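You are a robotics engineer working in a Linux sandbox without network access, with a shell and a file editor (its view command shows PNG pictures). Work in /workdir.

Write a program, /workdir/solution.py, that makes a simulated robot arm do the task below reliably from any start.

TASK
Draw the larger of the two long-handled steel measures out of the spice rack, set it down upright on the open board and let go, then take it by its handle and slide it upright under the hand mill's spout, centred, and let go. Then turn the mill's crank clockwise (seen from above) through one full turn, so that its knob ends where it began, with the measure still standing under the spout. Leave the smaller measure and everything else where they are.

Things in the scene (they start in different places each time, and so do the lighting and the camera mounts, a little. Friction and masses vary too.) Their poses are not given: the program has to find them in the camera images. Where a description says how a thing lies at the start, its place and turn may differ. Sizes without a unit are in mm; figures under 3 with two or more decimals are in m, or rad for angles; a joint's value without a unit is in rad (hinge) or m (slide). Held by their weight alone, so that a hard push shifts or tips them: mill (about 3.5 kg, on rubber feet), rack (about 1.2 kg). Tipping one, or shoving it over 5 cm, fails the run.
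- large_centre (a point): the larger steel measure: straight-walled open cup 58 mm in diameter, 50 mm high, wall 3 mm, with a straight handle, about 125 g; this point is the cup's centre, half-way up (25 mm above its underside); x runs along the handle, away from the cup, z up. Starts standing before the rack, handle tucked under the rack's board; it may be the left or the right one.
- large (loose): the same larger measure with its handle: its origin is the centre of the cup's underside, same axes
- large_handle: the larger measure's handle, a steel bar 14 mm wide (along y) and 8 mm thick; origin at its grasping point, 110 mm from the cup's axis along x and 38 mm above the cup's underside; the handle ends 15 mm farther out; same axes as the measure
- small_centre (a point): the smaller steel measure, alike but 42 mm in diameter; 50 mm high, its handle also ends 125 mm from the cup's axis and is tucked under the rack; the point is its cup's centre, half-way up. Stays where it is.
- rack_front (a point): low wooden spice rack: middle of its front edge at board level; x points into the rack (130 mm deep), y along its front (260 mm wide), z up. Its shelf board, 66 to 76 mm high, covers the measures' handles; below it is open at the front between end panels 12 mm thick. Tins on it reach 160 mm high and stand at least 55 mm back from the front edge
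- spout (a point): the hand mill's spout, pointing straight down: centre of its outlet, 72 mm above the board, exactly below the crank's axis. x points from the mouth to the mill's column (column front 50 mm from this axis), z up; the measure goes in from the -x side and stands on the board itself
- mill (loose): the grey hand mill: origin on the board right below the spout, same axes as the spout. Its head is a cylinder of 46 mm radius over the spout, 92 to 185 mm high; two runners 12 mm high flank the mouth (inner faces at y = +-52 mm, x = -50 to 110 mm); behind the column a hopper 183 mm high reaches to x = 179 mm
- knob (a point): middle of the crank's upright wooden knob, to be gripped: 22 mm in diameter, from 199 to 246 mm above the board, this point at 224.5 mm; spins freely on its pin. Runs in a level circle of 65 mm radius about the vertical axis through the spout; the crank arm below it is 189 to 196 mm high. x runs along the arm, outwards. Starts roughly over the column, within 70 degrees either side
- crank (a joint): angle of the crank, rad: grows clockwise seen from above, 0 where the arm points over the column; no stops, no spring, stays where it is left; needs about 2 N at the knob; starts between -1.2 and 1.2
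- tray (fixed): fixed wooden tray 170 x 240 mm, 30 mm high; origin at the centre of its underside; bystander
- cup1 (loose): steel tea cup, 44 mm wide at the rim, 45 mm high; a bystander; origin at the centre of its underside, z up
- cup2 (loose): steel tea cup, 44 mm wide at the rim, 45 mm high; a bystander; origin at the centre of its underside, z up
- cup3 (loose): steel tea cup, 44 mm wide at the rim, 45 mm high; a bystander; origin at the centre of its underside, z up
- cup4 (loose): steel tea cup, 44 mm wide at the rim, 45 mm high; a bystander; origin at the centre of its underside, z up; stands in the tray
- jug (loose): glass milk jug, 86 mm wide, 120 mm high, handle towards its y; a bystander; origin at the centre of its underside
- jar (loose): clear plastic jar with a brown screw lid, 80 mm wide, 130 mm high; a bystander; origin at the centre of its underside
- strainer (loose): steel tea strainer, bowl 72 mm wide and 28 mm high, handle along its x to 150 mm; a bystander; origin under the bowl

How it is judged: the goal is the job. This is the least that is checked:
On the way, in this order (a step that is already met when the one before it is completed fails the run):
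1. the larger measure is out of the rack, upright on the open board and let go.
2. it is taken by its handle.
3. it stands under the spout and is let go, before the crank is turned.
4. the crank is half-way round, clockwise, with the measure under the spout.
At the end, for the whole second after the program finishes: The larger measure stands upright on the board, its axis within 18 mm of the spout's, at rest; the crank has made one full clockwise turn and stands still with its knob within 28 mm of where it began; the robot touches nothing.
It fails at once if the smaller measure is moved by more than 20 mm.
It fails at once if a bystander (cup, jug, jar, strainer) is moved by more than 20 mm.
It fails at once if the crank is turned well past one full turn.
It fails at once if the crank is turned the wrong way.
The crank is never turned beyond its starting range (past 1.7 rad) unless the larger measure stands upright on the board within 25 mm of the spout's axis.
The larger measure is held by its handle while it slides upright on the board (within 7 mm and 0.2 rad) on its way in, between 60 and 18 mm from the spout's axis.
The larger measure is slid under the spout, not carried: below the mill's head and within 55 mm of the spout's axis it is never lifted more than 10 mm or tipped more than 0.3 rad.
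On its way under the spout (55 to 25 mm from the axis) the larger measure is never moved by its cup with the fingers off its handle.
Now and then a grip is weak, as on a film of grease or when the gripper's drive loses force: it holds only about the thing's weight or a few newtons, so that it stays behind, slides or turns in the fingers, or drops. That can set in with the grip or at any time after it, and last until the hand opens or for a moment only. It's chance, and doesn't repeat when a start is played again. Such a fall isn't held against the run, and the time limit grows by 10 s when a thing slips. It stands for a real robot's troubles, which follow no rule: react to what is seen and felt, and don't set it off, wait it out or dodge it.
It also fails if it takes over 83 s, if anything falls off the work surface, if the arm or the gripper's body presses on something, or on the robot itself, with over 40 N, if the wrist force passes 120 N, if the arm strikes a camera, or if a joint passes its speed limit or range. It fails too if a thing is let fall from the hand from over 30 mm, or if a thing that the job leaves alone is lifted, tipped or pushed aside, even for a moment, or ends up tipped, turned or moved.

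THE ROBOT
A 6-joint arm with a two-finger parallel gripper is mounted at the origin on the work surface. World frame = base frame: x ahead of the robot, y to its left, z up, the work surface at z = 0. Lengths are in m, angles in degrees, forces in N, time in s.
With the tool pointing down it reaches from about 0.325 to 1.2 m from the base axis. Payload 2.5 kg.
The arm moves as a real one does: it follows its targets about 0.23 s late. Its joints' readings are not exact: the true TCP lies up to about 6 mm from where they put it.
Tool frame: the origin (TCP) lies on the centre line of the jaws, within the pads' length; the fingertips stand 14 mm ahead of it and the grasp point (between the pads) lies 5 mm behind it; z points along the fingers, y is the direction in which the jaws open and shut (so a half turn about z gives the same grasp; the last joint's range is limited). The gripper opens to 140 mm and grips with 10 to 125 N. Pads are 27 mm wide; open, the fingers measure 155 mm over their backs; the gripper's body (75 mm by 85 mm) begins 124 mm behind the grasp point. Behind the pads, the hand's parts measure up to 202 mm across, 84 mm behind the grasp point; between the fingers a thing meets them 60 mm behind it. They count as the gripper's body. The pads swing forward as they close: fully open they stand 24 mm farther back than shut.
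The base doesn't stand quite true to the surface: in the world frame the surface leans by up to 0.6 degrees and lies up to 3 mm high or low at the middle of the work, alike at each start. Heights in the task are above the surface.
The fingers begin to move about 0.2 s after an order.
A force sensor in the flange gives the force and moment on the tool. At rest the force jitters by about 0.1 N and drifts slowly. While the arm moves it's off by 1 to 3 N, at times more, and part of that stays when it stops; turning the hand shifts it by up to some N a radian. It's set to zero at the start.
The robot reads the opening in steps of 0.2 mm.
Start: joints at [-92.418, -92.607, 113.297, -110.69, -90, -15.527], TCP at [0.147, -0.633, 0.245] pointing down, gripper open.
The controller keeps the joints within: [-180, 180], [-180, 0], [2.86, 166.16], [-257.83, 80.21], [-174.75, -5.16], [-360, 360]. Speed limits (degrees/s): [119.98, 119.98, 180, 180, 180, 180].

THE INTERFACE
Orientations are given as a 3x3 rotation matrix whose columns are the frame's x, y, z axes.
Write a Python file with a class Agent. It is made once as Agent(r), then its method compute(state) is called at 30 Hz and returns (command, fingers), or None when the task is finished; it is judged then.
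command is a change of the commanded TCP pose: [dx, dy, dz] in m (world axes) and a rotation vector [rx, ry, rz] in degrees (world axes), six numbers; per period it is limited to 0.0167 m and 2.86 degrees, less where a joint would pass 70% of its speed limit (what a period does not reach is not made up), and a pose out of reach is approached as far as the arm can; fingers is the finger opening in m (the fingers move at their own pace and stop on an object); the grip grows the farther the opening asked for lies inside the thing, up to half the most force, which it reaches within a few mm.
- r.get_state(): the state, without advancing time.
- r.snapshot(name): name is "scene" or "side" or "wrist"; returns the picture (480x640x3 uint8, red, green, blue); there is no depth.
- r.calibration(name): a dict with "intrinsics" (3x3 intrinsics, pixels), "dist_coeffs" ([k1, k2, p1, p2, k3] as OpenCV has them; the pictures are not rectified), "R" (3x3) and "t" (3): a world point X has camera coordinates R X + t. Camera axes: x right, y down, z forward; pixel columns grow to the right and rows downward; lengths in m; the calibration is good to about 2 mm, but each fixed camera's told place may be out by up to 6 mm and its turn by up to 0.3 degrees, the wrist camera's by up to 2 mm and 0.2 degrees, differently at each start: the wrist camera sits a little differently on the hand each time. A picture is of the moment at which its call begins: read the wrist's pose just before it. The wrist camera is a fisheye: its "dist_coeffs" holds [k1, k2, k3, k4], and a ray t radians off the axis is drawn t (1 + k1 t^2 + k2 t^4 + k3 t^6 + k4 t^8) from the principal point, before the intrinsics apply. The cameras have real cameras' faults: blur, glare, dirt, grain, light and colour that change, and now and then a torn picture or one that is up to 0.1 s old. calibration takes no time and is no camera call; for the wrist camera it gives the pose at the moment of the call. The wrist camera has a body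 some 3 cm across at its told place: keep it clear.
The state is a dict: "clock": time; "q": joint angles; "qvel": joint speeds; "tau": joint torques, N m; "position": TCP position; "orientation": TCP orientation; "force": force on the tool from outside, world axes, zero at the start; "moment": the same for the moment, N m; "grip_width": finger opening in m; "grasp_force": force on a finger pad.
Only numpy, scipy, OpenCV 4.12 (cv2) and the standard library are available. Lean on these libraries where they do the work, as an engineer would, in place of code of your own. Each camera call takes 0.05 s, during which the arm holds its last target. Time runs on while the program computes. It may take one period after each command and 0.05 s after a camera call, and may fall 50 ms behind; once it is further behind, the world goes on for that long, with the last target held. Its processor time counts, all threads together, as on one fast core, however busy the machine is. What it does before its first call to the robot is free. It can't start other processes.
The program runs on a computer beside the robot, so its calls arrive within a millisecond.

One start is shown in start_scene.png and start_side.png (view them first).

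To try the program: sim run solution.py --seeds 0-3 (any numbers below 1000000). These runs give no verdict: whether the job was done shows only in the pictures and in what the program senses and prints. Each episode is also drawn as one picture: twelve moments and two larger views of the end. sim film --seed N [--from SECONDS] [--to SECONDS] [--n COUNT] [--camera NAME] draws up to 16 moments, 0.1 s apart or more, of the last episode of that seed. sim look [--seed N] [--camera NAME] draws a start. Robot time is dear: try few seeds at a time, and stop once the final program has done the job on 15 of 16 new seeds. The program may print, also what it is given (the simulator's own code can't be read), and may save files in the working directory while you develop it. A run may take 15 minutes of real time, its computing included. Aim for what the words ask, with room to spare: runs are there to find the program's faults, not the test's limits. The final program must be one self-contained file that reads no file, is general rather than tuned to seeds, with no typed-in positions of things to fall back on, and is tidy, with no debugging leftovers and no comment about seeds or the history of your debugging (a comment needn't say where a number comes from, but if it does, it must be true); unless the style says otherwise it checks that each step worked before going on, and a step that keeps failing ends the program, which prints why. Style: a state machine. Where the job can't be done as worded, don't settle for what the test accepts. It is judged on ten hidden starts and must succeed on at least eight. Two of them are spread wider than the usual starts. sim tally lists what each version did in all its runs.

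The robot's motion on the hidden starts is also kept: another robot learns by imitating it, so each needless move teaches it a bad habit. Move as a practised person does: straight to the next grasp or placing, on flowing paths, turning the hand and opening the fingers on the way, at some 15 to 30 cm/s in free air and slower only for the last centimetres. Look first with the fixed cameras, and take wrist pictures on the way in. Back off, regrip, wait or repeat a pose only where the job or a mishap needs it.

View /workdir/start_scene.png

View /workdir/start_side.png

```bash
cd /workdir; ls -la; sim --help; sim run --help; sim look --help; sim film --help; nproc; python3 -c "import numpy,scipy,cv2;print(numpy.__version__,scipy.__version__,cv2.__version__)"
```

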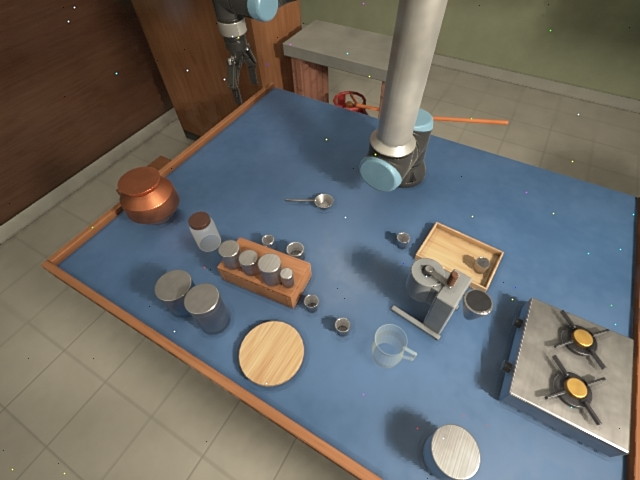

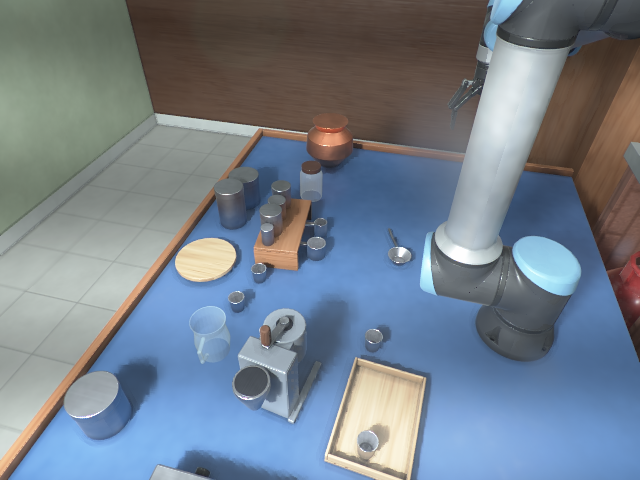

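```text
total 668
drwxr-xr-x  3 agent agent   4096 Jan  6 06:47 .
drwxr-xr-x 23 root  root    4096 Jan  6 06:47 ..
drwxr-xr-x  2 agent agent   4096 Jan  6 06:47 pics
-rw-r--r--  1 agent agent 362794 Jan  1  1970 start_scene.png
-rw-r--r--  1 agent agent 304787 Jan  1  1970 start_side.png
usage: sim [-h] {run,look,film,tally} ...

positional arguments:
  {run,look,film,tally}

options:
  -h, --help            show this help message and exit
usage: sim run [-h] [--seeds SEEDS] [--film] program

positional arguments:
  program

options:
  -h, --help     show this help message and exit
  --seeds SEEDS
  --film
usage: sim look [-h] [--seed SEED] [--camera CAMERA]

options:
  -h, --help       show this help message and exit
  --seed SEED
  --camera CAMERA
usage: sim film [-h] [--seed SEED] [--from START] [--to STOP] [--n N]
                [--camera CAMERA]

options:
  -h, --help       show this help message and exit
  --seed SEED
  --from START
  --to STOP
  --n N
  --camera CAMERA
4
2.3.5 1.16.1 4.12.0
```

```bash
cd /workdir; for s in 0 1 2; do sim look --seed $s; done; sim look --seed 0 --camera wrist; ls -la pics; sim tally
```

```text
picture: /workdir/pics/look_1.png
picture: /workdir/pics/look_2.png
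picture: /workdir/pics/look_3.png
picture: /workdir/pics/look_4.png
total 1688
drwxr-xr-x 2 agent agent   4096 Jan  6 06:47 .
drwxr-xr-x 3 agent agent   4096 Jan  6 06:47 ..
-rw-r--r-- 1 agent agent 552481 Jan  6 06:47 look_1.png
-rw-r--r-- 1 agent agent 338315 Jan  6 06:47 look_2.png
-rw-r--r-- 1 agent agent 352937 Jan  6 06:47 look_3.png
-rw-r--r-- 1 agent agent 470913 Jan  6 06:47 look_4.png
no runs yet
```

View /workdir/pics/look_1.png

View /workdir/pics/look_2.png

View /workdir/pics/look_3.png

View /workdir/pics/look_4.png

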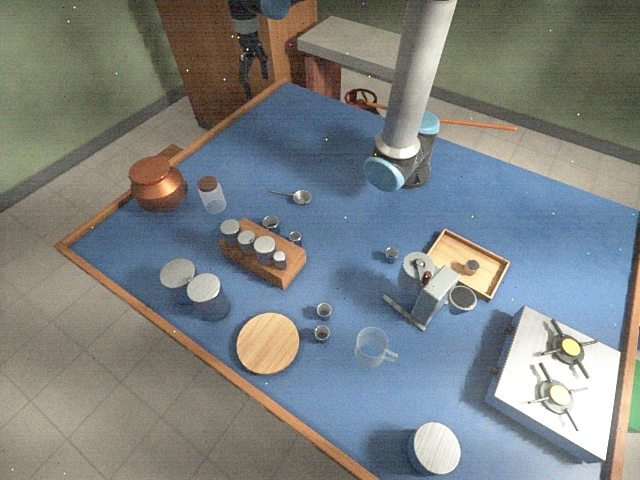

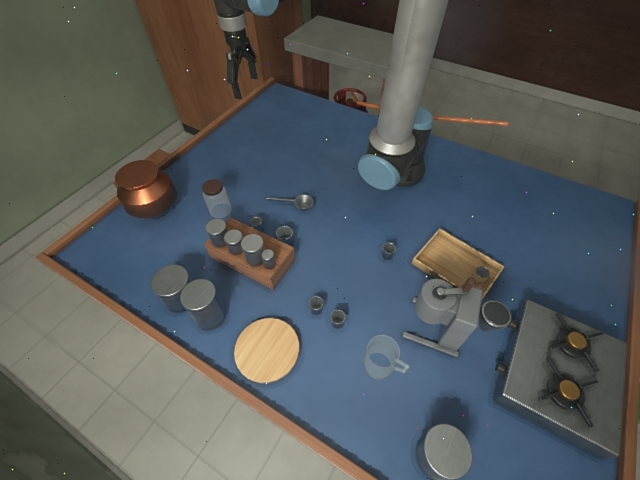

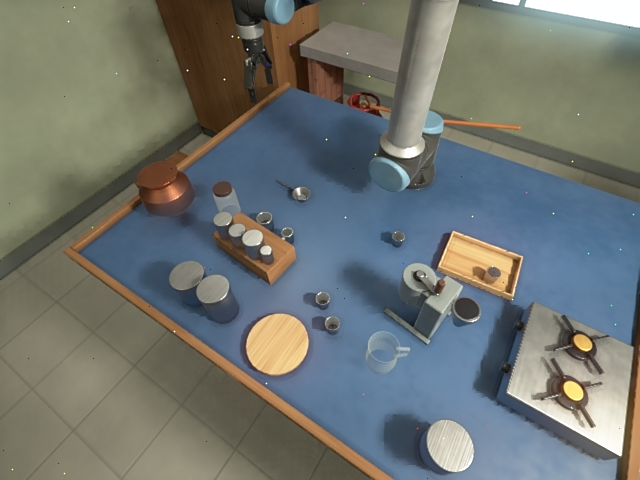

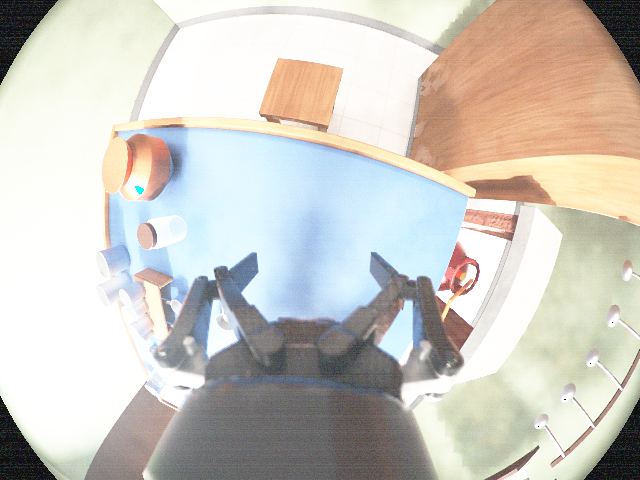

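```bash
cd /workdir; mkdir -p data dev; cat > dev/probe0.py <<'E'
import numpy as np, pickle, os, time
class Agent:
    def __init__(s,r):
        s.r=r
    def compute(s,st):
        r=s.r; d={'state':st}
        for n in ['scene','side','wrist']:
            d[n]=[]; d[n+'_cal']=r.calibration(n)
        for k in range(3):
            for n in ['scene','side']: d[n].append(r.snapshot(n))
        d['wrist'].append(r.snapshot('wrist'))
        i=len([f for f in os.listdir('/workdir/data') if f.startswith('s0_')])
        pickle.dump(d,open('/workdir/data/s0_%d_%d.pkl'%(time.time()*1000,os.getpid()),'wb'))
        if i==0:
            print(st)
            for n in ['scene','side','wrist']: print(n,d[n+'_cal'])
        return None
E
time sim run dev/probe0.py --seeds 0-3; ls -la data pics
```

```text
seed 0: ran (1.65 s)
  peaks (forces smoothed over 0.04 s; joint_speed as a share of its limit): {'wrist_N': 0.02, 'joint_speed': 0.0}
seed 1: ran (1.65 s)
  peaks (forces smoothed over 0.04 s; joint_speed as a share of its limit): {'wrist_N': 0.02, 'joint_speed': 0.0}
seed 2: ran (1.65 s)
  peaks (forces smoothed over 0.04 s; joint_speed as a share of its limit): {'wrist_N': 0.02, 'joint_speed': 0.0}
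  printed:
    {'clock': 0.0, 'q': array([ -92.41592811,  -92.60646099,  113.29784622, -110.68940596,
            -90.00140826,  -15.52530979]), 'qvel': array([-0.03588668, -0.04154934,  0.05739059,  0.05058118,  0.05863052,
           -0.08954747]), 'tau': array([-3.82912389e-01, -4.02814698e+01, -4.45743200e+01, -4.25252453e+00,
           -3.45578814e-02, -2.99290661e-03]), 'position': array([ 0.14743698, -0.63305801,  0.24519185]), 'orientation': array([[ 2.26810784e-01, -9.73938842e-01, -2.31007929e-05],
           [-9.73938841e-01, -2.26810785e-01,  3.55501373e-05],
           [-3.98631685e-05,  1.44356049e-05, -9.99999999e-01]]), 'force': array([0., 0., 0.]), 'moment': array([-8.05687484e-05,  7.62476471e-04,  5.74978514e-04]), 'grasp_force': 0.0, 'grip_width': 0.139913}
    scene {'intrinsics': array([[352.16666667,   0.        , 328.54666667],
           [  0.        , 352.16666667, 232.38666667],
           [  0.        ,   0.        ,   1.        ]]), 'dist_coeffs': array([0., 0., 0., 0., 0.]), 'R': array([[-0.53345369,  0.8456025 , -0.01958509],
           [ 0.67802187,  0.41366184, -0.60759379],
           [-0.50568122, -0.33740227, -0.79400643]]), 't': array([ 0.34170134, -0.25653456,  1.47901731])}
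    side {'intrinsics': array([[425.57 ,   0.   , 319.635],
           [  0.   , 425.57 , 239.67 ],
           [  0.   ,   0.   ,   1.   ]]), 'dist_coeffs': array([0., 0., 0., 0., 0.]), 'R': array([[-0.96984236, -0.24361815, -0.00748261],
           [-0.15537828,  0.64163   , -0.75111153],
           [ 0.18778547, -0.72729715, -0.66013292]]), 't': array([0.52014187, 0.23897141, 1.13183578])}
    wrist {'intrinsics': array([[172.96666667,   0.        , 319.5       ],
           [  0.        , 172.96666667, 239.5       ],
           [  0.        ,   0.        ,   1.        ]]), 'dist_coeffs': array([ 0.1158, -0.0274,  0.    ,  0.    ]), 'R': array([[-9.73920409e-01, -2.26889240e-01,  5.56017149e-04],
           [-2.21511604e-01,  9.51361649e-01,  2.14111237e-01],
           [-4.91085092e-02,  2.08404139e-01, -9.76809126e-01]]), 't': array([-0.008711  ,  0.60682175,  0.59912558])}
seed 3: ran (1.65 s)
  peaks (forces smoothed over 0.04 s; joint_speed as a share of its limit): {'wrist_N': 0.02, 'joint_speed': 0.0}
4 run
data:
total 25224
drwxr-xr-x 2 agent agent    4096 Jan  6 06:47 .
drwxr-xr-x 5 agent agent    4096 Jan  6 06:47 ..
-rw-r--r-- 1 agent agent 6453447 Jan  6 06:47 s0_1799218073937_1124.pkl
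-rw-r--r-- 1 agent agent 6453447 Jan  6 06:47 s0_1799218074219_1127.pkl
-rw-r--r-- 1 agent agent 6453447 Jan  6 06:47 s0_1799218074531_1125.pkl
-rw-r--r-- 1 agent agent 6453447 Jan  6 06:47 s0_1799218074573_1123.pkl

pics:
total 1688
drwxr-xr-x 2 agent agent   4096 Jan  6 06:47 .
drwxr-xr-x 5 agent agent   4096 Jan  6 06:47 ..
-rw-r--r-- 1 agent agent 552481 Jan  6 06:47 look_1.png
-rw-r--r-- 1 agent agent 338315 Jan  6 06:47 look_2.png
-rw-r--r-- 1 agent agent 352937 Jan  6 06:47 look_3.png
-rw-r--r-- 1 agent agent 470913 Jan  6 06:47 look_4.png

real	0m6.816s
user	0m0.021s
sys	0m0.008s
```

```bash
cd /workdir; rm data/*; cat > dev/probe0.py <<'E'
import numpy as np, pickle, os, time
class Agent:
    def __init__(s,r):
        s.r=r
    def compute(s,st):
        r=s.r; d={'state':st}
        for n in ['scene','side','wrist']:
            d[n]=[]; d[n+'_cal']=r.calibration(n)
        for k in range(3):
            for n in ['scene','side']: d[n].append(r.snapshot(n))
        d['wrist'].append(r.snapshot('wrist'))
        f='/workdir/data/tmp_%d_%d.pkl'%(time.time()*1000,os.getpid())
        pickle.dump(d,open(f,'wb')); print('SAVED',f)
        return None
E
cat > dev/run.py <<'E'
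import sys,subprocess,re,os
prog,seeds,tag=sys.argv[1:4]
o=subprocess.run(['sim','run',prog,'--seeds',seeds]+sys.argv[4:],capture_output=True,text=True)
seed=None
for l in (o.stdout+o.stderr).splitlines():
    m=re.match(r'seed (\d+):',l)
    if m: seed=int(m.group(1))
    m=re.search(r'SAVED (\S+)',l)
    if m: os.rename(m.group(1),f'/workdir/data/{tag}_{seed}.pkl'); continue
    print(l)
E
python3 dev/run.py dev/probe0.py 0-23 s0 | tail -4; ls data
cat > dev/top.py <<'E'
import numpy as np,cv2,pickle,sys
def proj(c,X):
    Y=X@c['R'].T+c['t']; K=c['intrinsics']
    return Y[...,:2]/Y[...,2:]*K[0,0]+K[:2,2]
def top(img,c,z,res=0.002,x=(0.1,1.0),y=(-0.7,0.6)):
    xs=np.arange(x[1],x[0],-res); ys=np.arange(y[1],y[0],-res)
    X=np.stack(np.broadcast_arrays(xs[:,None],ys[None,:],z),-1)
    u=proj(c,X).astype(np.float32)
    o=cv2.remap(img,u[...,0],u[...,1],cv2.INTER_CUBIC)
    for v in np.arange(-0.7,1.01,0.1):
        i=int(round((x[1]-v)/res)); j=int(round((y[1]-v)/res))
        if 0<=i<len(xs): cv2.putText(o,'%.1f'%v,(0,i),0,0.4,(255,255,0)); o[i,::4]=255
        if 0<=j<len(ys): cv2.putText(o,'%.1f'%v,(j,12),0,0.4,(255,255,0)); o[::4,j]=255
    return o
if __name__=='__main__':
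    rows=[]
    for s in sys.argv[1:]:
        d=pickle.load(open(f'data/s0_{s}.pkl','rb'))
        rows.append(np.hstack([top(np.median(d[n],0).astype(np.uint8),d[n+'_cal'],0.03) for n in ['scene','side']]))
    cv2.imwrite('pics/t.png',np.vstack(rows)[...,::-1])
E
python3 dev/top.py 0 1 2
```

View /workdir/pics/t.png

```text
seed 23: ran (1.65 s)
  peaks (forces smoothed over 0.04 s; joint_speed as a share of its limit): {'wrist_N': 0.02, 'joint_speed': 0.0}
  printed:
24 run
s0_0.pkl
s0_1.pkl
s0_10.pkl
s0_11.pkl
s0_12.pkl
s0_13.pkl
s0_14.pkl
s0_15.pkl
s0_16.pkl
s0_17.pkl
s0_18.pkl
s0_19.pkl
s0_2.pkl
s0_20.pkl
s0_21.pkl
s0_22.pkl
s0_23.pkl
s0_3.pkl
s0_4.pkl
s0_5.pkl
s0_6.pkl
s0_7.pkl
s0_8.pkl
s0_9.pkl
```

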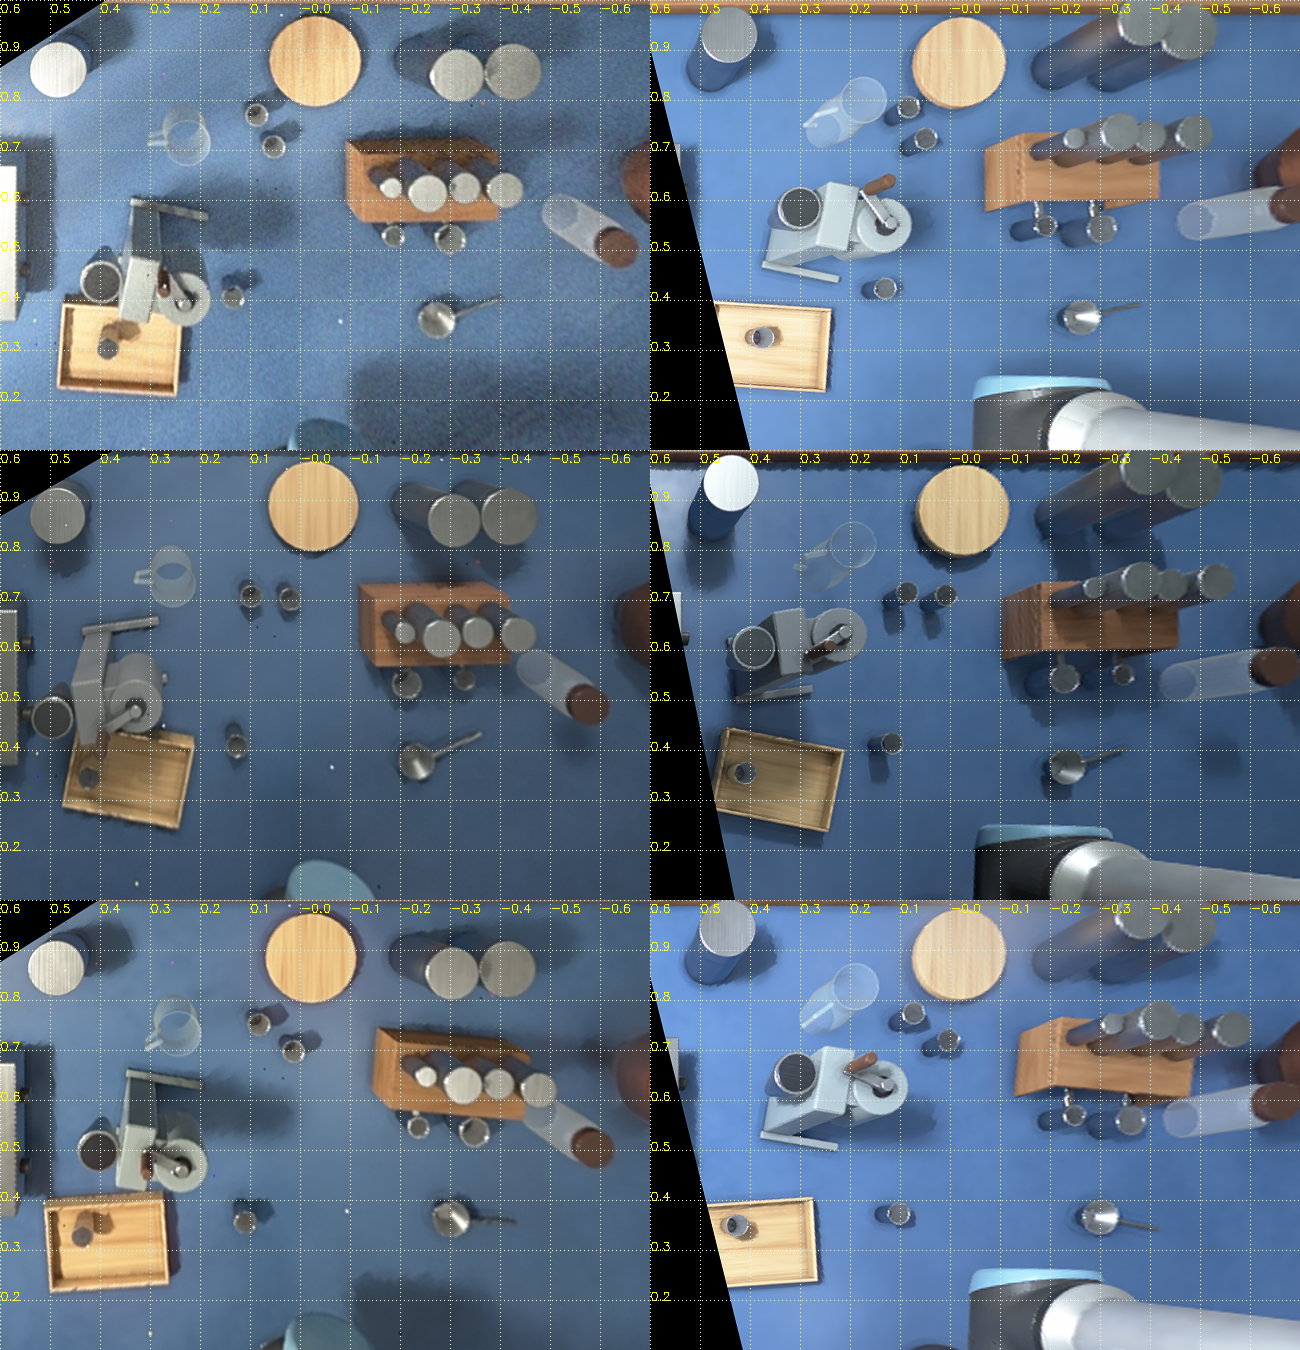

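```bash
cd /workdir; cat > dev/m.py <<'E'
import numpy as np,cv2,pickle,sys
sys.path.insert(0,'dev')
from top import *
ims=[]
for s in range(24):
    d=pickle.load(open(f'data/s0_{s}.pkl','rb'))
    n='side'
    ims.append(top(np.median(d[n],0).astype(np.uint8),d[n+'_cal'],0.02,res=0.0027,x=(0.2,0.9),y=(-0.6,0.5)))
cv2.imwrite('pics/t.png',np.vstack([np.hstack(ims[i:i+4]) for i in range(0,24,4)])[...,::-1])
rows=[]
for s in [1,2,3]:
    d=pickle.load(open(f'data/s0_{s}.pkl','rb'))
    row=[]
    for n in ['scene','side']:
        im=np.median(d[n],0).astype(np.uint8)
        for P,h in [((0.6,-0.25,0.05),60),((0.56,0.28,0.1),75)]:
            u=proj(d[n+'_cal'],np.array(P)).astype(int)
            row.append(cv2.resize(im[u[1]-h:u[1]+h,u[0]-h:u[0]+h],(450,450),interpolation=cv2.INTER_CUBIC))
    rows.append(np.hstack(row))
cv2.imwrite('pics/t2.png',np.vstack(rows)[...,::-1])
E
python3 dev/m.py
```

View /workdir/pics/t.png

View /workdir/pics/t2.png

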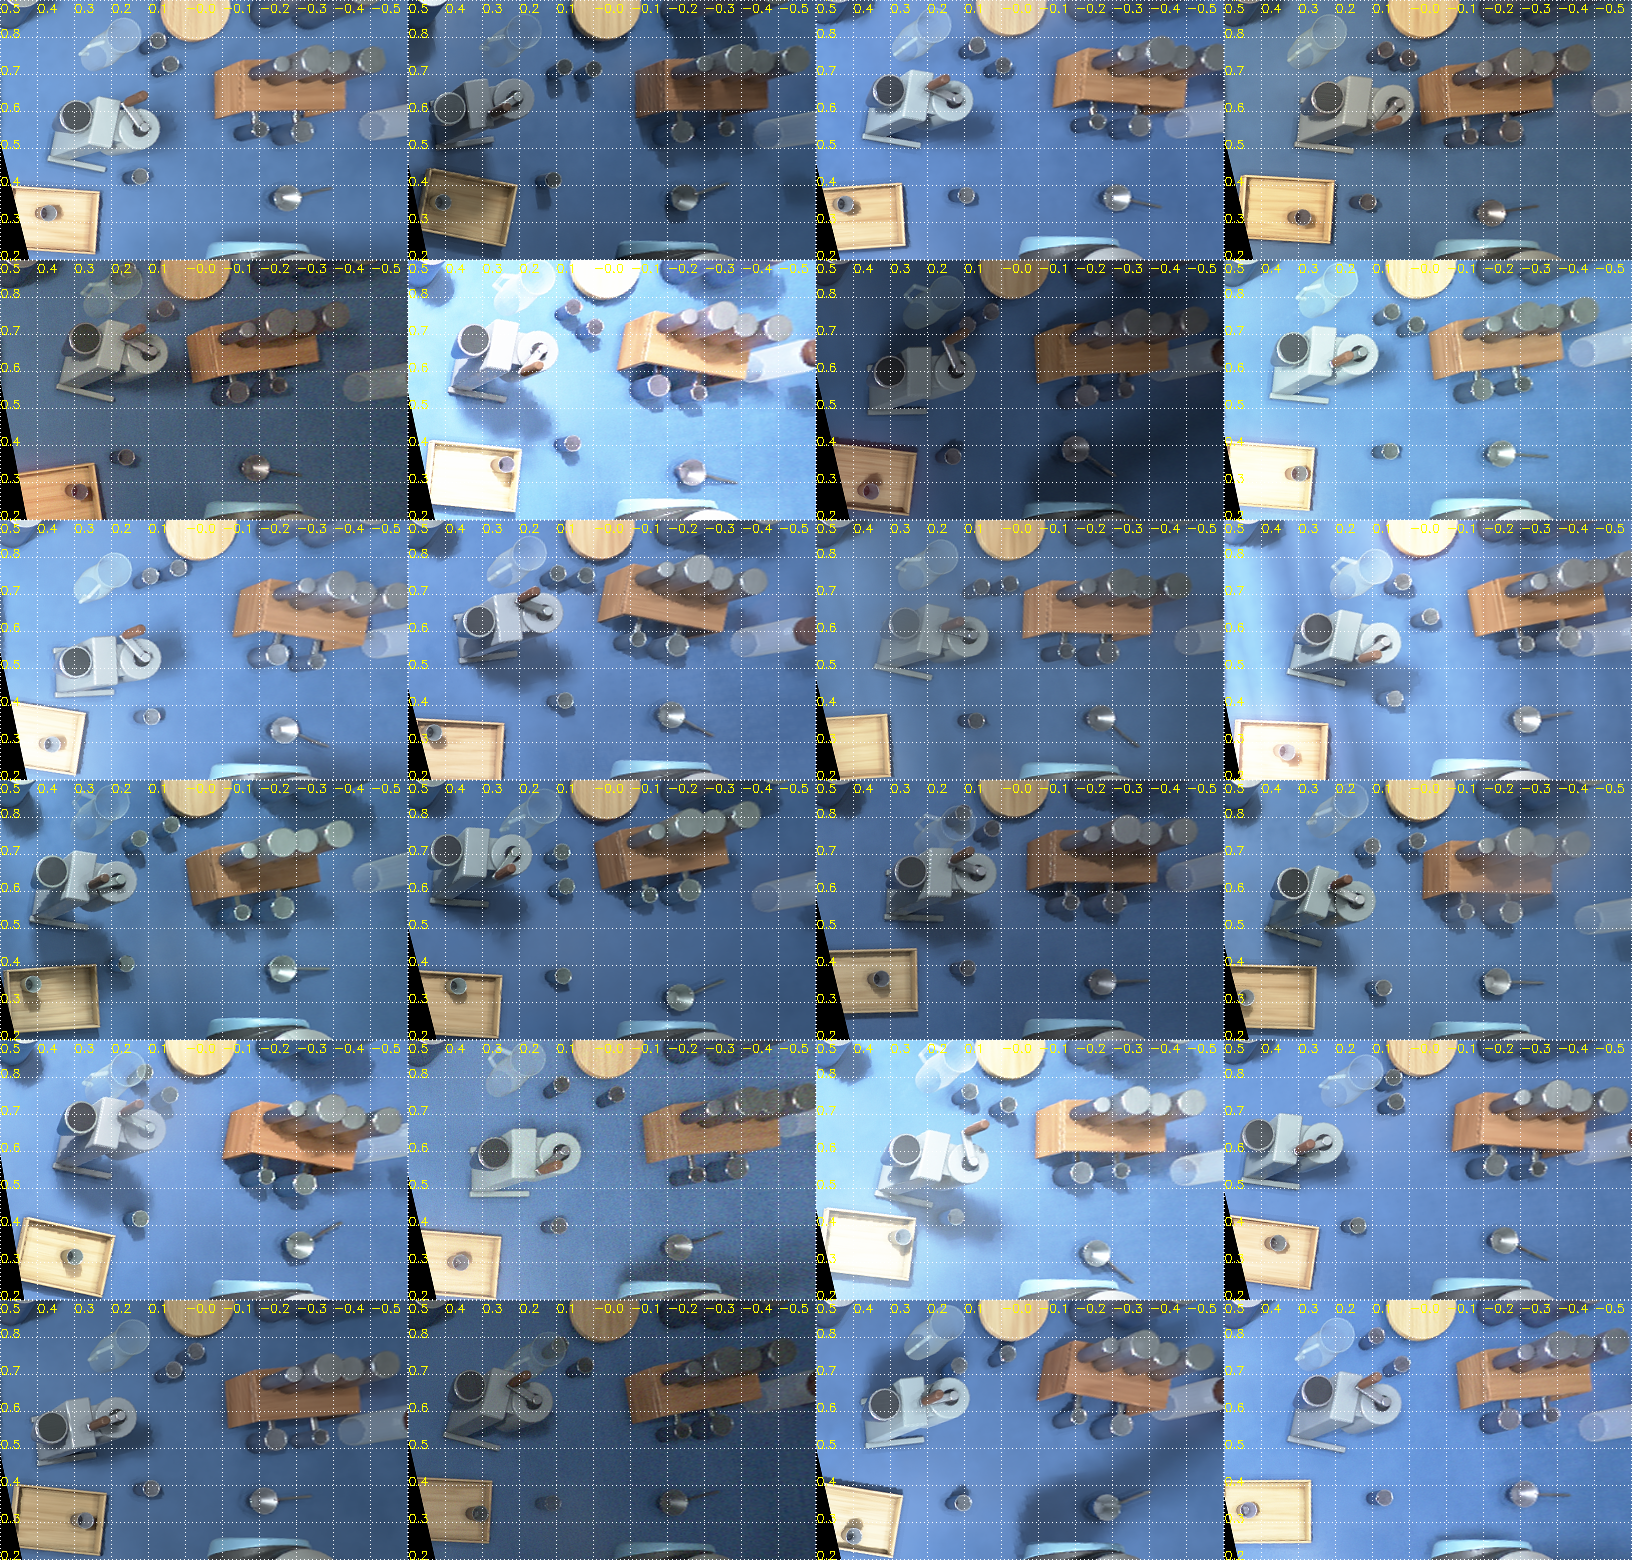

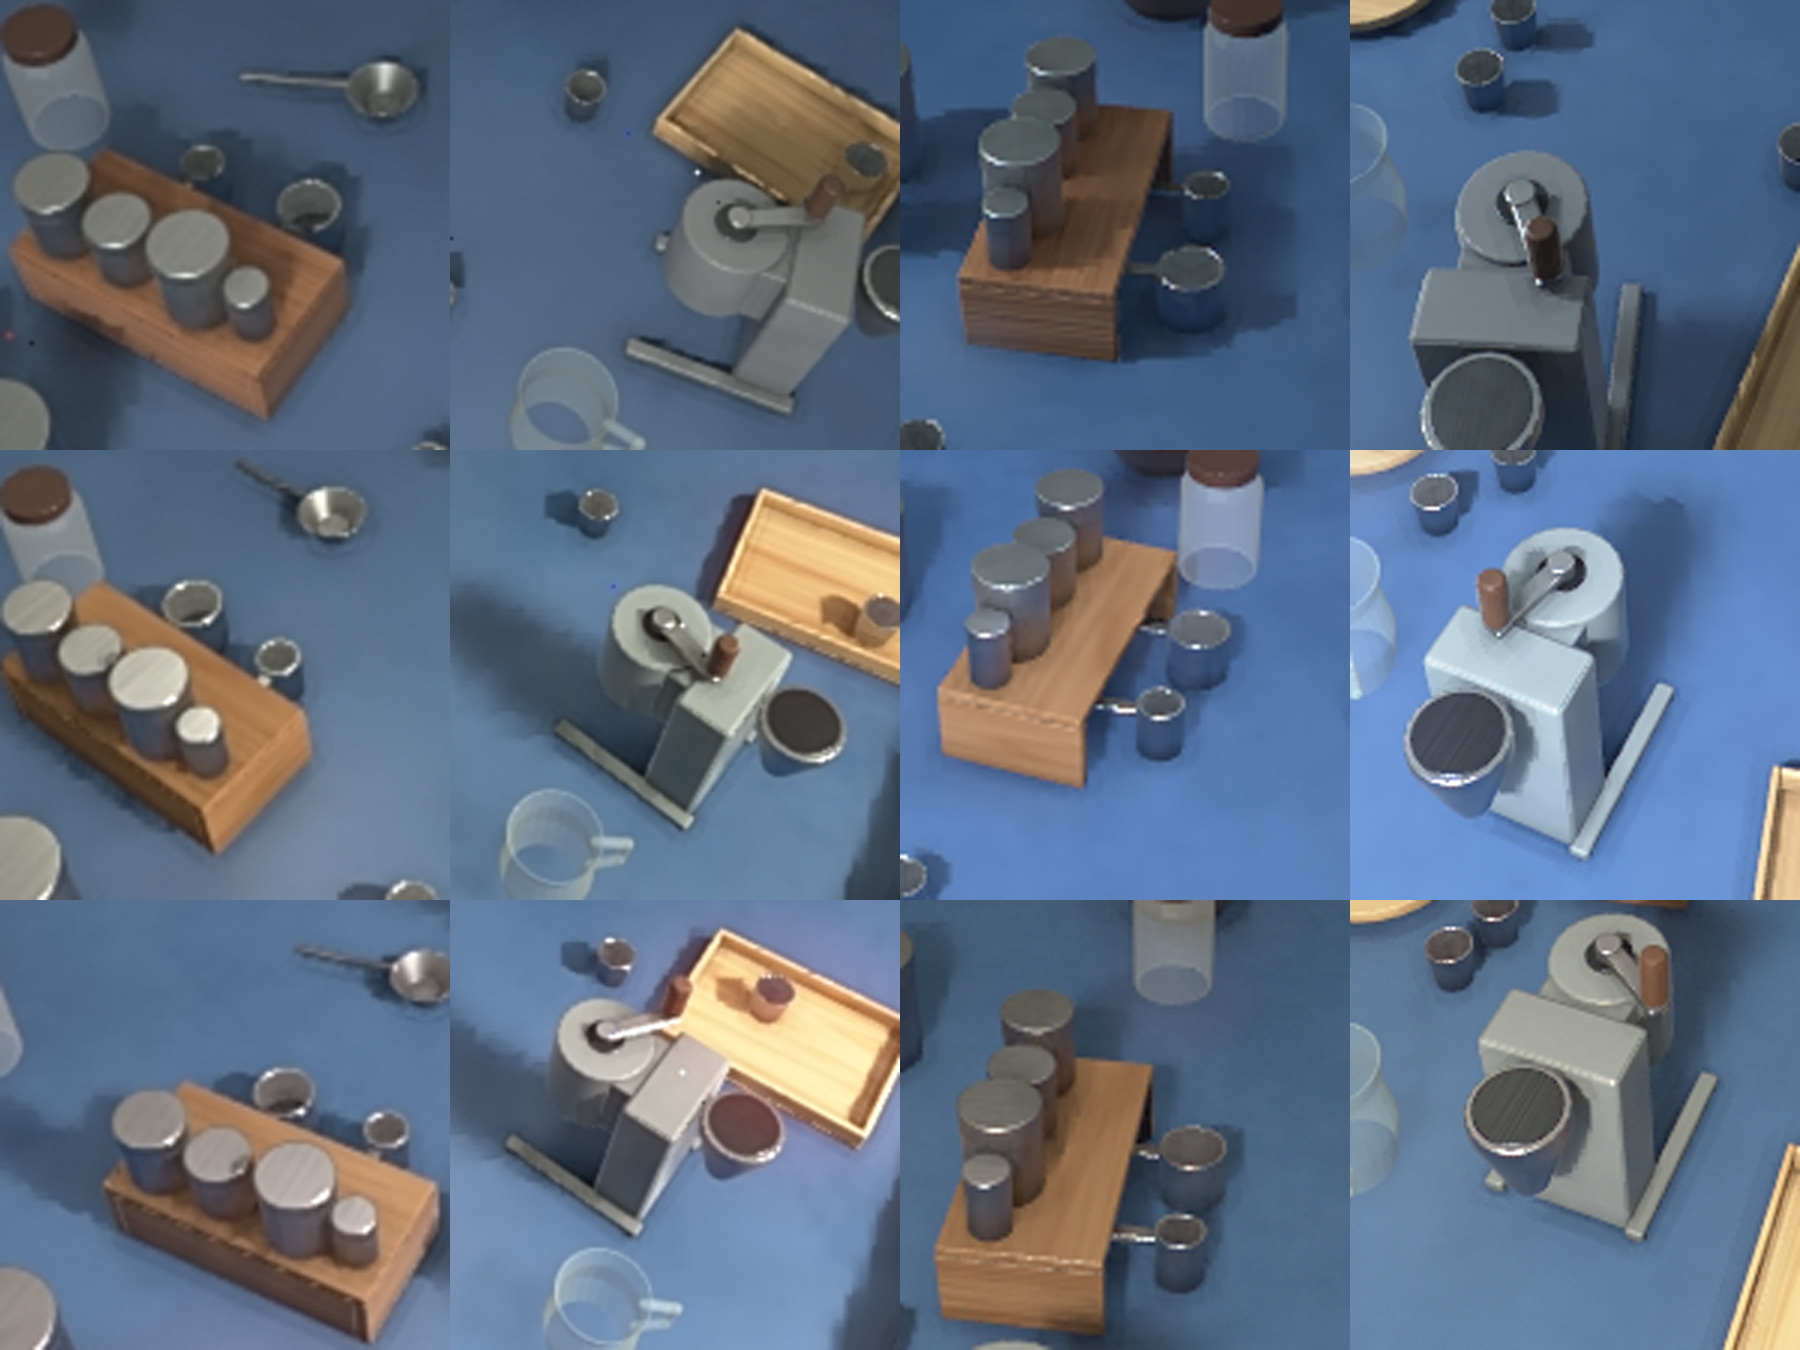

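```bash
cd /workdir; cat > dev/c1.py <<'E'
import numpy as np,cv2,pickle,sys,time
sys.path.insert(0,'dev')
from top import proj
d=pickle.load(open('data/s0_0.pkl','rb'))
for n in ['scene','side','wrist']:
    c=d[n+'_cal']; print(n,-c['R'].T@c['t'])
st=d['state']; c=d['wrist_cal']; print(st['orientation'].T@(-c['R'].T@c['t']-st['position']), st['orientation'].T@c['R'].T)
RES=0.0025
xs=np.arange(0.2,0.95,RES); ys=np.arange(-0.65,0.65,RES)
def field(img,c,z):
    X=np.stack(np.broadcast_arrays(xs[:,None],ys[None,:],z),-1)
    u=proj(c,X).astype(np.float32)
    o=cv2.remap(img,u[...,0],u[...,1],cv2.INTER_LINEAR,borderMode=cv2.BORDER_REPLICATE)
    gx=cv2.Sobel(o,cv2.CV_32F,0,1,scale=1/8); gy=cv2.Sobel(o,cv2.CV_32F,1,0,scale=1/8)
    a=(gx*gx-gy*gy).sum(-1); b=(2*gx*gy).sum(-1); m=(gx*gx+gy*gy).sum(-1)
    a,b,m=[cv2.GaussianBlur(v,(0,0),0.7) for v in (a,b,m)]
    m=m+0.04**2
    return a/m,b/m
def ring(f,r):
    n=int(r/RES)+4; g=np.arange(-n,n+1)*RES
    X,Y=np.meshgrid(g,g,indexing='ij'); w=np.exp(-0.5*((np.hypot(X,Y)-r)/0.002)**2); w/=w.sum(); ph=2*np.arctan2(Y,X)
    return cv2.filter2D(f[0],-1,w*np.cos(ph))+cv2.filter2D(f[1],-1,w*np.sin(ph))
def peaks(S,k):
    S=S.copy(); o=[]
    for _ in range(k):
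        i,j=np.unravel_index(S.argmax(),S.shape); o.append((xs[i],ys[j],S[i,j])); cv2.circle(S,(int(j),int(i)),10,-1,-1)
    return o
for s in range(24):
    d=pickle.load(open(f'data/s0_{s}.pkl','rb'))
    ims={n:np.log(np.median(d[n],0).astype(np.float32)+20) for n in ['scene','side']}
    out=''
    for name,r,z,k in [('head',.046,.185,2),('L',.028,.05,2),('S',.0205,.048,7),('str',.036,.028,2)]:
        S=[ring(field(ims[n],d[n+'_cal'],z),r) for n in ims]
        S=[cv2.dilate(v,cv2.getStructuringElement(cv2.MORPH_ELLIPSE,(5,5))) for v in S]
        out+=f'\n   {name} '+' '.join('(%.3f %.3f %.2f)'%p for p in peaks(cv2.GaussianBlur((S[0]+S[1])/2,(0,0),1),k))
    print(s,out)
E
time python3 dev/c1.py
```

```text
scene [1.08468236 0.31004976 1.03921703]
side [0.33355824 0.77828555 0.89442587]
wrist [ 0.15535705 -0.70414333  0.45530885]
[ 0.07103238  0.00838253 -0.21011701] [[ 5.32546032e-05 -9.76816129e-01 -2.14080001e-01]
 [ 9.99999842e-01 -6.78935673e-05  5.58548794e-04]
 [-5.60134126e-04 -2.14079997e-01  9.76815971e-01]]
0 
   head (0.510 0.247 0.66) (0.823 0.507 0.54)
   L (0.535 -0.285 0.62) (0.778 0.095 0.55)
   S (0.778 0.092 0.79) (0.323 0.385 0.77) (0.715 0.062 0.75) (0.420 0.140 0.62) (0.543 -0.175 0.55) (0.633 -0.170 0.48) (0.713 -0.223 0.44)
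   str (0.363 -0.270 0.69) (0.433 0.395 0.54)
1 
   head (0.583 0.322 0.63) (0.828 0.500 0.51)
   L (0.540 -0.205 0.70) (0.650 -0.340 0.49)
   S (0.713 0.102 0.76) (0.705 0.025 0.74) (0.358 0.420 0.72) (0.415 0.130 0.71) (0.548 -0.323 0.57) (0.648 -0.203 0.51) (0.538 -0.208 0.45)
   str (0.370 -0.235 0.65) (0.605 0.397 0.59)
2 
   head (0.573 0.252 0.69) (0.583 0.397 0.50)
   L (0.550 -0.338 0.69) (0.708 0.017 0.55)
   S (0.345 0.435 0.76) (0.763 0.087 0.74) (0.710 0.020 0.69) (0.373 0.117 0.69) (0.558 -0.228 0.66) (0.548 -0.335 0.52) (0.650 -0.240 0.49)
   str (0.365 -0.303 0.74) (0.630 -0.323 0.49)
3 
   head (0.560 0.187 0.72) (0.828 0.502 0.55)
   L (0.540 -0.238 0.68) (0.310 0.300 0.51)
   S (0.315 0.305 0.76) (0.753 0.090 0.76) (0.733 0.030 0.72) (0.523 -0.130 0.69) (0.358 0.132 0.66) (0.623 -0.100 0.48) (0.535 -0.238 0.47)
   str (0.328 -0.213 0.68) (0.628 -0.335 0.53)
4 
   head (0.593 0.222 0.70) (0.825 0.502 0.49)
   L (0.535 -0.118 0.69) (0.278 0.295 0.46)
   S (0.275 0.300 0.75) (0.755 0.075 0.72) (0.368 0.177 0.70) (0.555 -0.223 0.62) (0.858 0.172 0.62) (0.533 -0.118 0.53) (0.620 -0.085 0.47)
   str (0.338 -0.185 0.62) (0.640 -0.323 0.52)
5 
   head (0.593 0.267 0.60) (0.828 0.502 0.45)
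   L (0.553 -0.148 0.73) (0.765 0.077 0.46)
   S (0.760 0.075 0.70) (0.348 0.252 0.70) (0.708 0.017 0.68) (0.403 0.075 0.68) (0.533 -0.255 0.62) (0.563 -0.143 0.51) (0.740 -0.225 0.40)
   str (0.328 -0.263 0.68) (0.528 0.430 0.48)
6 
   head (0.553 0.247 0.70) (0.905 0.455 0.51)
   L (0.530 -0.200 0.73) (0.398 -0.175 0.48)
   S (0.750 0.050 0.74) (0.373 0.150 0.73) (0.278 0.365 0.68) (0.715 0.115 0.59) (0.543 -0.303 0.58) (0.703 -0.238 0.50) (0.630 -0.173 0.48)
   str (0.393 -0.193 0.82) (0.595 0.310 0.57)
7 
   head (0.583 0.257 0.71) (0.828 0.505 0.56)
   L (0.540 -0.165 0.66) (0.745 0.072 0.54)
   S (0.320 0.315 0.78) (0.745 0.070 0.76) (0.710 0.007 0.75) (0.383 0.075 0.65) (0.553 -0.270 0.64) (0.538 -0.165 0.53) (0.625 -0.135 0.53)
   str (0.375 -0.240 0.68) (0.653 -0.460 0.55)
8 
   head (0.500 0.245 0.66) (0.833 0.497 0.50)
   L (0.535 -0.213 0.72) (0.760 0.042 0.52)
   S (0.763 0.045 0.73) (0.743 0.117 0.70) (0.303 0.375 0.67) (0.375 0.112 0.62) (0.515 -0.315 0.52) (0.638 -0.225 0.51) (0.538 -0.210 0.45)
   str (0.338 -0.253 0.76) (0.610 -0.313 0.54)
9 
   head (0.593 0.255 0.69) (0.903 0.462 0.56)
   L (0.553 -0.198 0.73) (0.625 -0.343 0.51)
   S (0.413 0.095 0.74) (0.328 0.442 0.73) (0.745 0.112 0.73) (0.740 0.037 0.72) (0.570 -0.098 0.71) (0.555 -0.198 0.55) (0.675 -0.118 0.49)
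   str (0.375 -0.208 0.73) (0.625 0.317 0.56)
10 
   head (0.545 0.220 0.70) (0.830 0.510 0.55)
   L (0.538 -0.255 0.60) (0.633 -0.293 0.47)
   S (0.713 0.075 0.69) (0.720 -0.000 0.66) (0.363 0.087 0.62) (0.543 -0.148 0.55) (0.643 -0.150 0.50) (0.535 -0.255 0.47) (0.710 -0.203 0.46)
   str (0.368 -0.263 0.64) (0.620 -0.233 0.54)
11 
   head (0.523 0.205 0.67) (0.543 0.350 0.54)
   L (0.573 -0.390 0.63) (0.623 -0.033 0.52)
   S (0.628 -0.033 0.75) (0.553 -0.283 0.73) (0.718 0.042 0.71) (0.273 0.345 0.71) (0.415 0.062 0.62) (0.638 -0.255 0.50) (0.723 -0.310 0.49)
   str (0.358 -0.308 0.79) (0.655 -0.495 0.55)
12 
   head (0.573 0.297 0.68) (0.830 0.505 0.52)
   L (0.548 -0.228 0.73) (0.738 0.145 0.51)
   S (0.535 -0.123 0.77) (0.730 0.142 0.76) (0.768 0.060 0.73) (0.353 0.422 0.67) (0.405 0.177 0.58) (0.615 -0.080 0.54) (0.703 -0.143 0.50)
   str (0.390 -0.253 0.79) (0.640 -0.315 0.54)
13 
   head (0.630 0.325 0.70) (0.825 0.502 0.52)
   L (0.595 -0.228 0.76) (0.688 -0.218 0.51)
   S (0.580 -0.123 0.76) (0.608 0.095 0.74) (0.698 0.107 0.73) (0.348 0.380 0.72) (0.375 0.105 0.67) (0.668 -0.080 0.55) (0.748 -0.145 0.50)
   str (0.315 -0.225 0.76) (0.530 -0.580 0.57)
14 
   head (0.588 0.202 0.69) (0.828 0.502 0.51)
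   L (0.560 -0.268 0.63) (0.358 0.342 0.52)
   S (0.363 0.342 0.82) (0.755 0.052 0.74) (0.798 0.127 0.73) (0.395 0.115 0.70) (0.560 -0.155 0.66) (0.740 -0.213 0.46) (0.658 -0.143 0.44)
   str (0.355 -0.260 0.66) (0.490 0.352 0.51)
15 
   head (0.533 0.262 0.64) (0.825 0.505 0.52)
   L (0.538 -0.240 0.69) (0.728 0.002 0.54)
   S (0.728 0.002 0.78) (0.715 0.120 0.77) (0.540 -0.125 0.70) (0.343 0.090 0.68) (0.318 0.450 0.67) (0.713 -0.178 0.49) (0.635 -0.118 0.48)
   str (0.360 -0.228 0.77) (0.618 -0.348 0.51)
16 
   head (0.603 0.240 0.65) (0.833 0.497 0.48)
   L (0.318 0.320 0.58) (0.505 -0.275 0.57)
   S (0.420 0.147 0.71) (0.318 0.320 0.68) (0.740 0.072 0.64) (0.800 0.137 0.58) (0.523 -0.180 0.52) (0.708 -0.268 0.40) (0.628 -0.185 0.38)
   str (0.533 0.395 0.51) (0.348 -0.293 0.49)
17 
   head (0.548 0.220 0.72) (0.830 0.500 0.47)
   L (0.548 -0.345 0.58) (0.638 -0.363 0.51)
   S (0.303 0.375 0.79) (0.770 0.110 0.72) (0.745 -0.035 0.66) (0.530 -0.245 0.63) (0.403 0.117 0.62) (0.625 -0.218 0.55) (0.548 -0.345 0.45)
   str (0.343 -0.218 0.67) (0.635 -0.458 0.58)
18 
   head (0.528 0.215 0.61) (0.830 0.507 0.49)
   L (0.538 -0.188 0.77) (0.723 0.007 0.44)
   S (0.718 0.005 0.74) (0.753 0.105 0.73) (0.370 0.282 0.69) (0.543 -0.293 0.63) (0.423 0.137 0.51) (0.713 -0.238 0.48) (0.545 -0.183 0.48)
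   str (0.328 -0.250 0.70) (0.458 0.352 0.54)
19 
   head (0.565 0.335 0.65) (0.573 0.480 0.54)
   L (0.550 -0.198 0.69) (0.778 0.070 0.57)
   S (0.348 0.370 0.75) (0.718 0.062 0.75) (0.780 0.070 0.72) (0.395 0.160 0.70) (0.538 -0.310 0.60) (0.545 -0.198 0.56) (0.638 -0.208 0.49)
   str (0.355 -0.248 0.72) (0.473 0.510 0.49)
20 
   head (0.535 0.297 0.66) (0.830 0.500 0.54)
   L (0.513 -0.213 0.73) (0.388 0.112 0.57)
   S (0.700 0.055 0.77) (0.748 -0.000 0.73) (0.308 0.287 0.72) (0.393 0.115 0.71) (0.518 -0.330 0.65) (0.510 -0.210 0.53) (0.603 -0.190 0.52)
   str (0.355 -0.203 0.77) (0.555 0.367 0.65)
21 
   head (0.573 0.280 0.73) (0.823 0.502 0.53)
   L (0.558 -0.310 0.52) (0.335 0.320 0.44)
   S (0.325 0.322 0.76) (0.718 0.045 0.71) (0.770 0.110 0.60) (0.543 -0.210 0.57) (0.355 0.130 0.51) (0.633 -0.175 0.42) (0.555 -0.313 0.40)
   str (0.355 -0.213 0.61) (0.623 -0.260 0.46)
22 
   head (0.580 0.262 0.66) (0.548 0.405 0.50)
   L (0.553 -0.288 0.71) (0.350 -0.248 0.50)
   S (0.265 0.415 0.77) (0.740 0.010 0.75) (0.353 0.127 0.72) (0.575 -0.175 0.67) (0.713 0.137 0.66) (0.680 -0.200 0.50) (0.553 -0.283 0.47)
   str (0.340 -0.273 0.72) (0.615 0.325 0.53)
23 
   head (0.565 0.205 0.71) (0.825 0.502 0.52)
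   L (0.568 -0.235 0.71) (0.668 -0.363 0.49)
   S (0.333 0.450 0.80) (0.790 0.112 0.77) (0.715 0.045 0.75) (0.365 0.090 0.69) (0.578 -0.348 0.62) (0.568 -0.235 0.52) (0.745 -0.275 0.50)
   str (0.375 -0.300 0.76) (0.565 -0.490 0.48)

real	0m7.158s
user	0m7.398s
sys	0m0.294s
```

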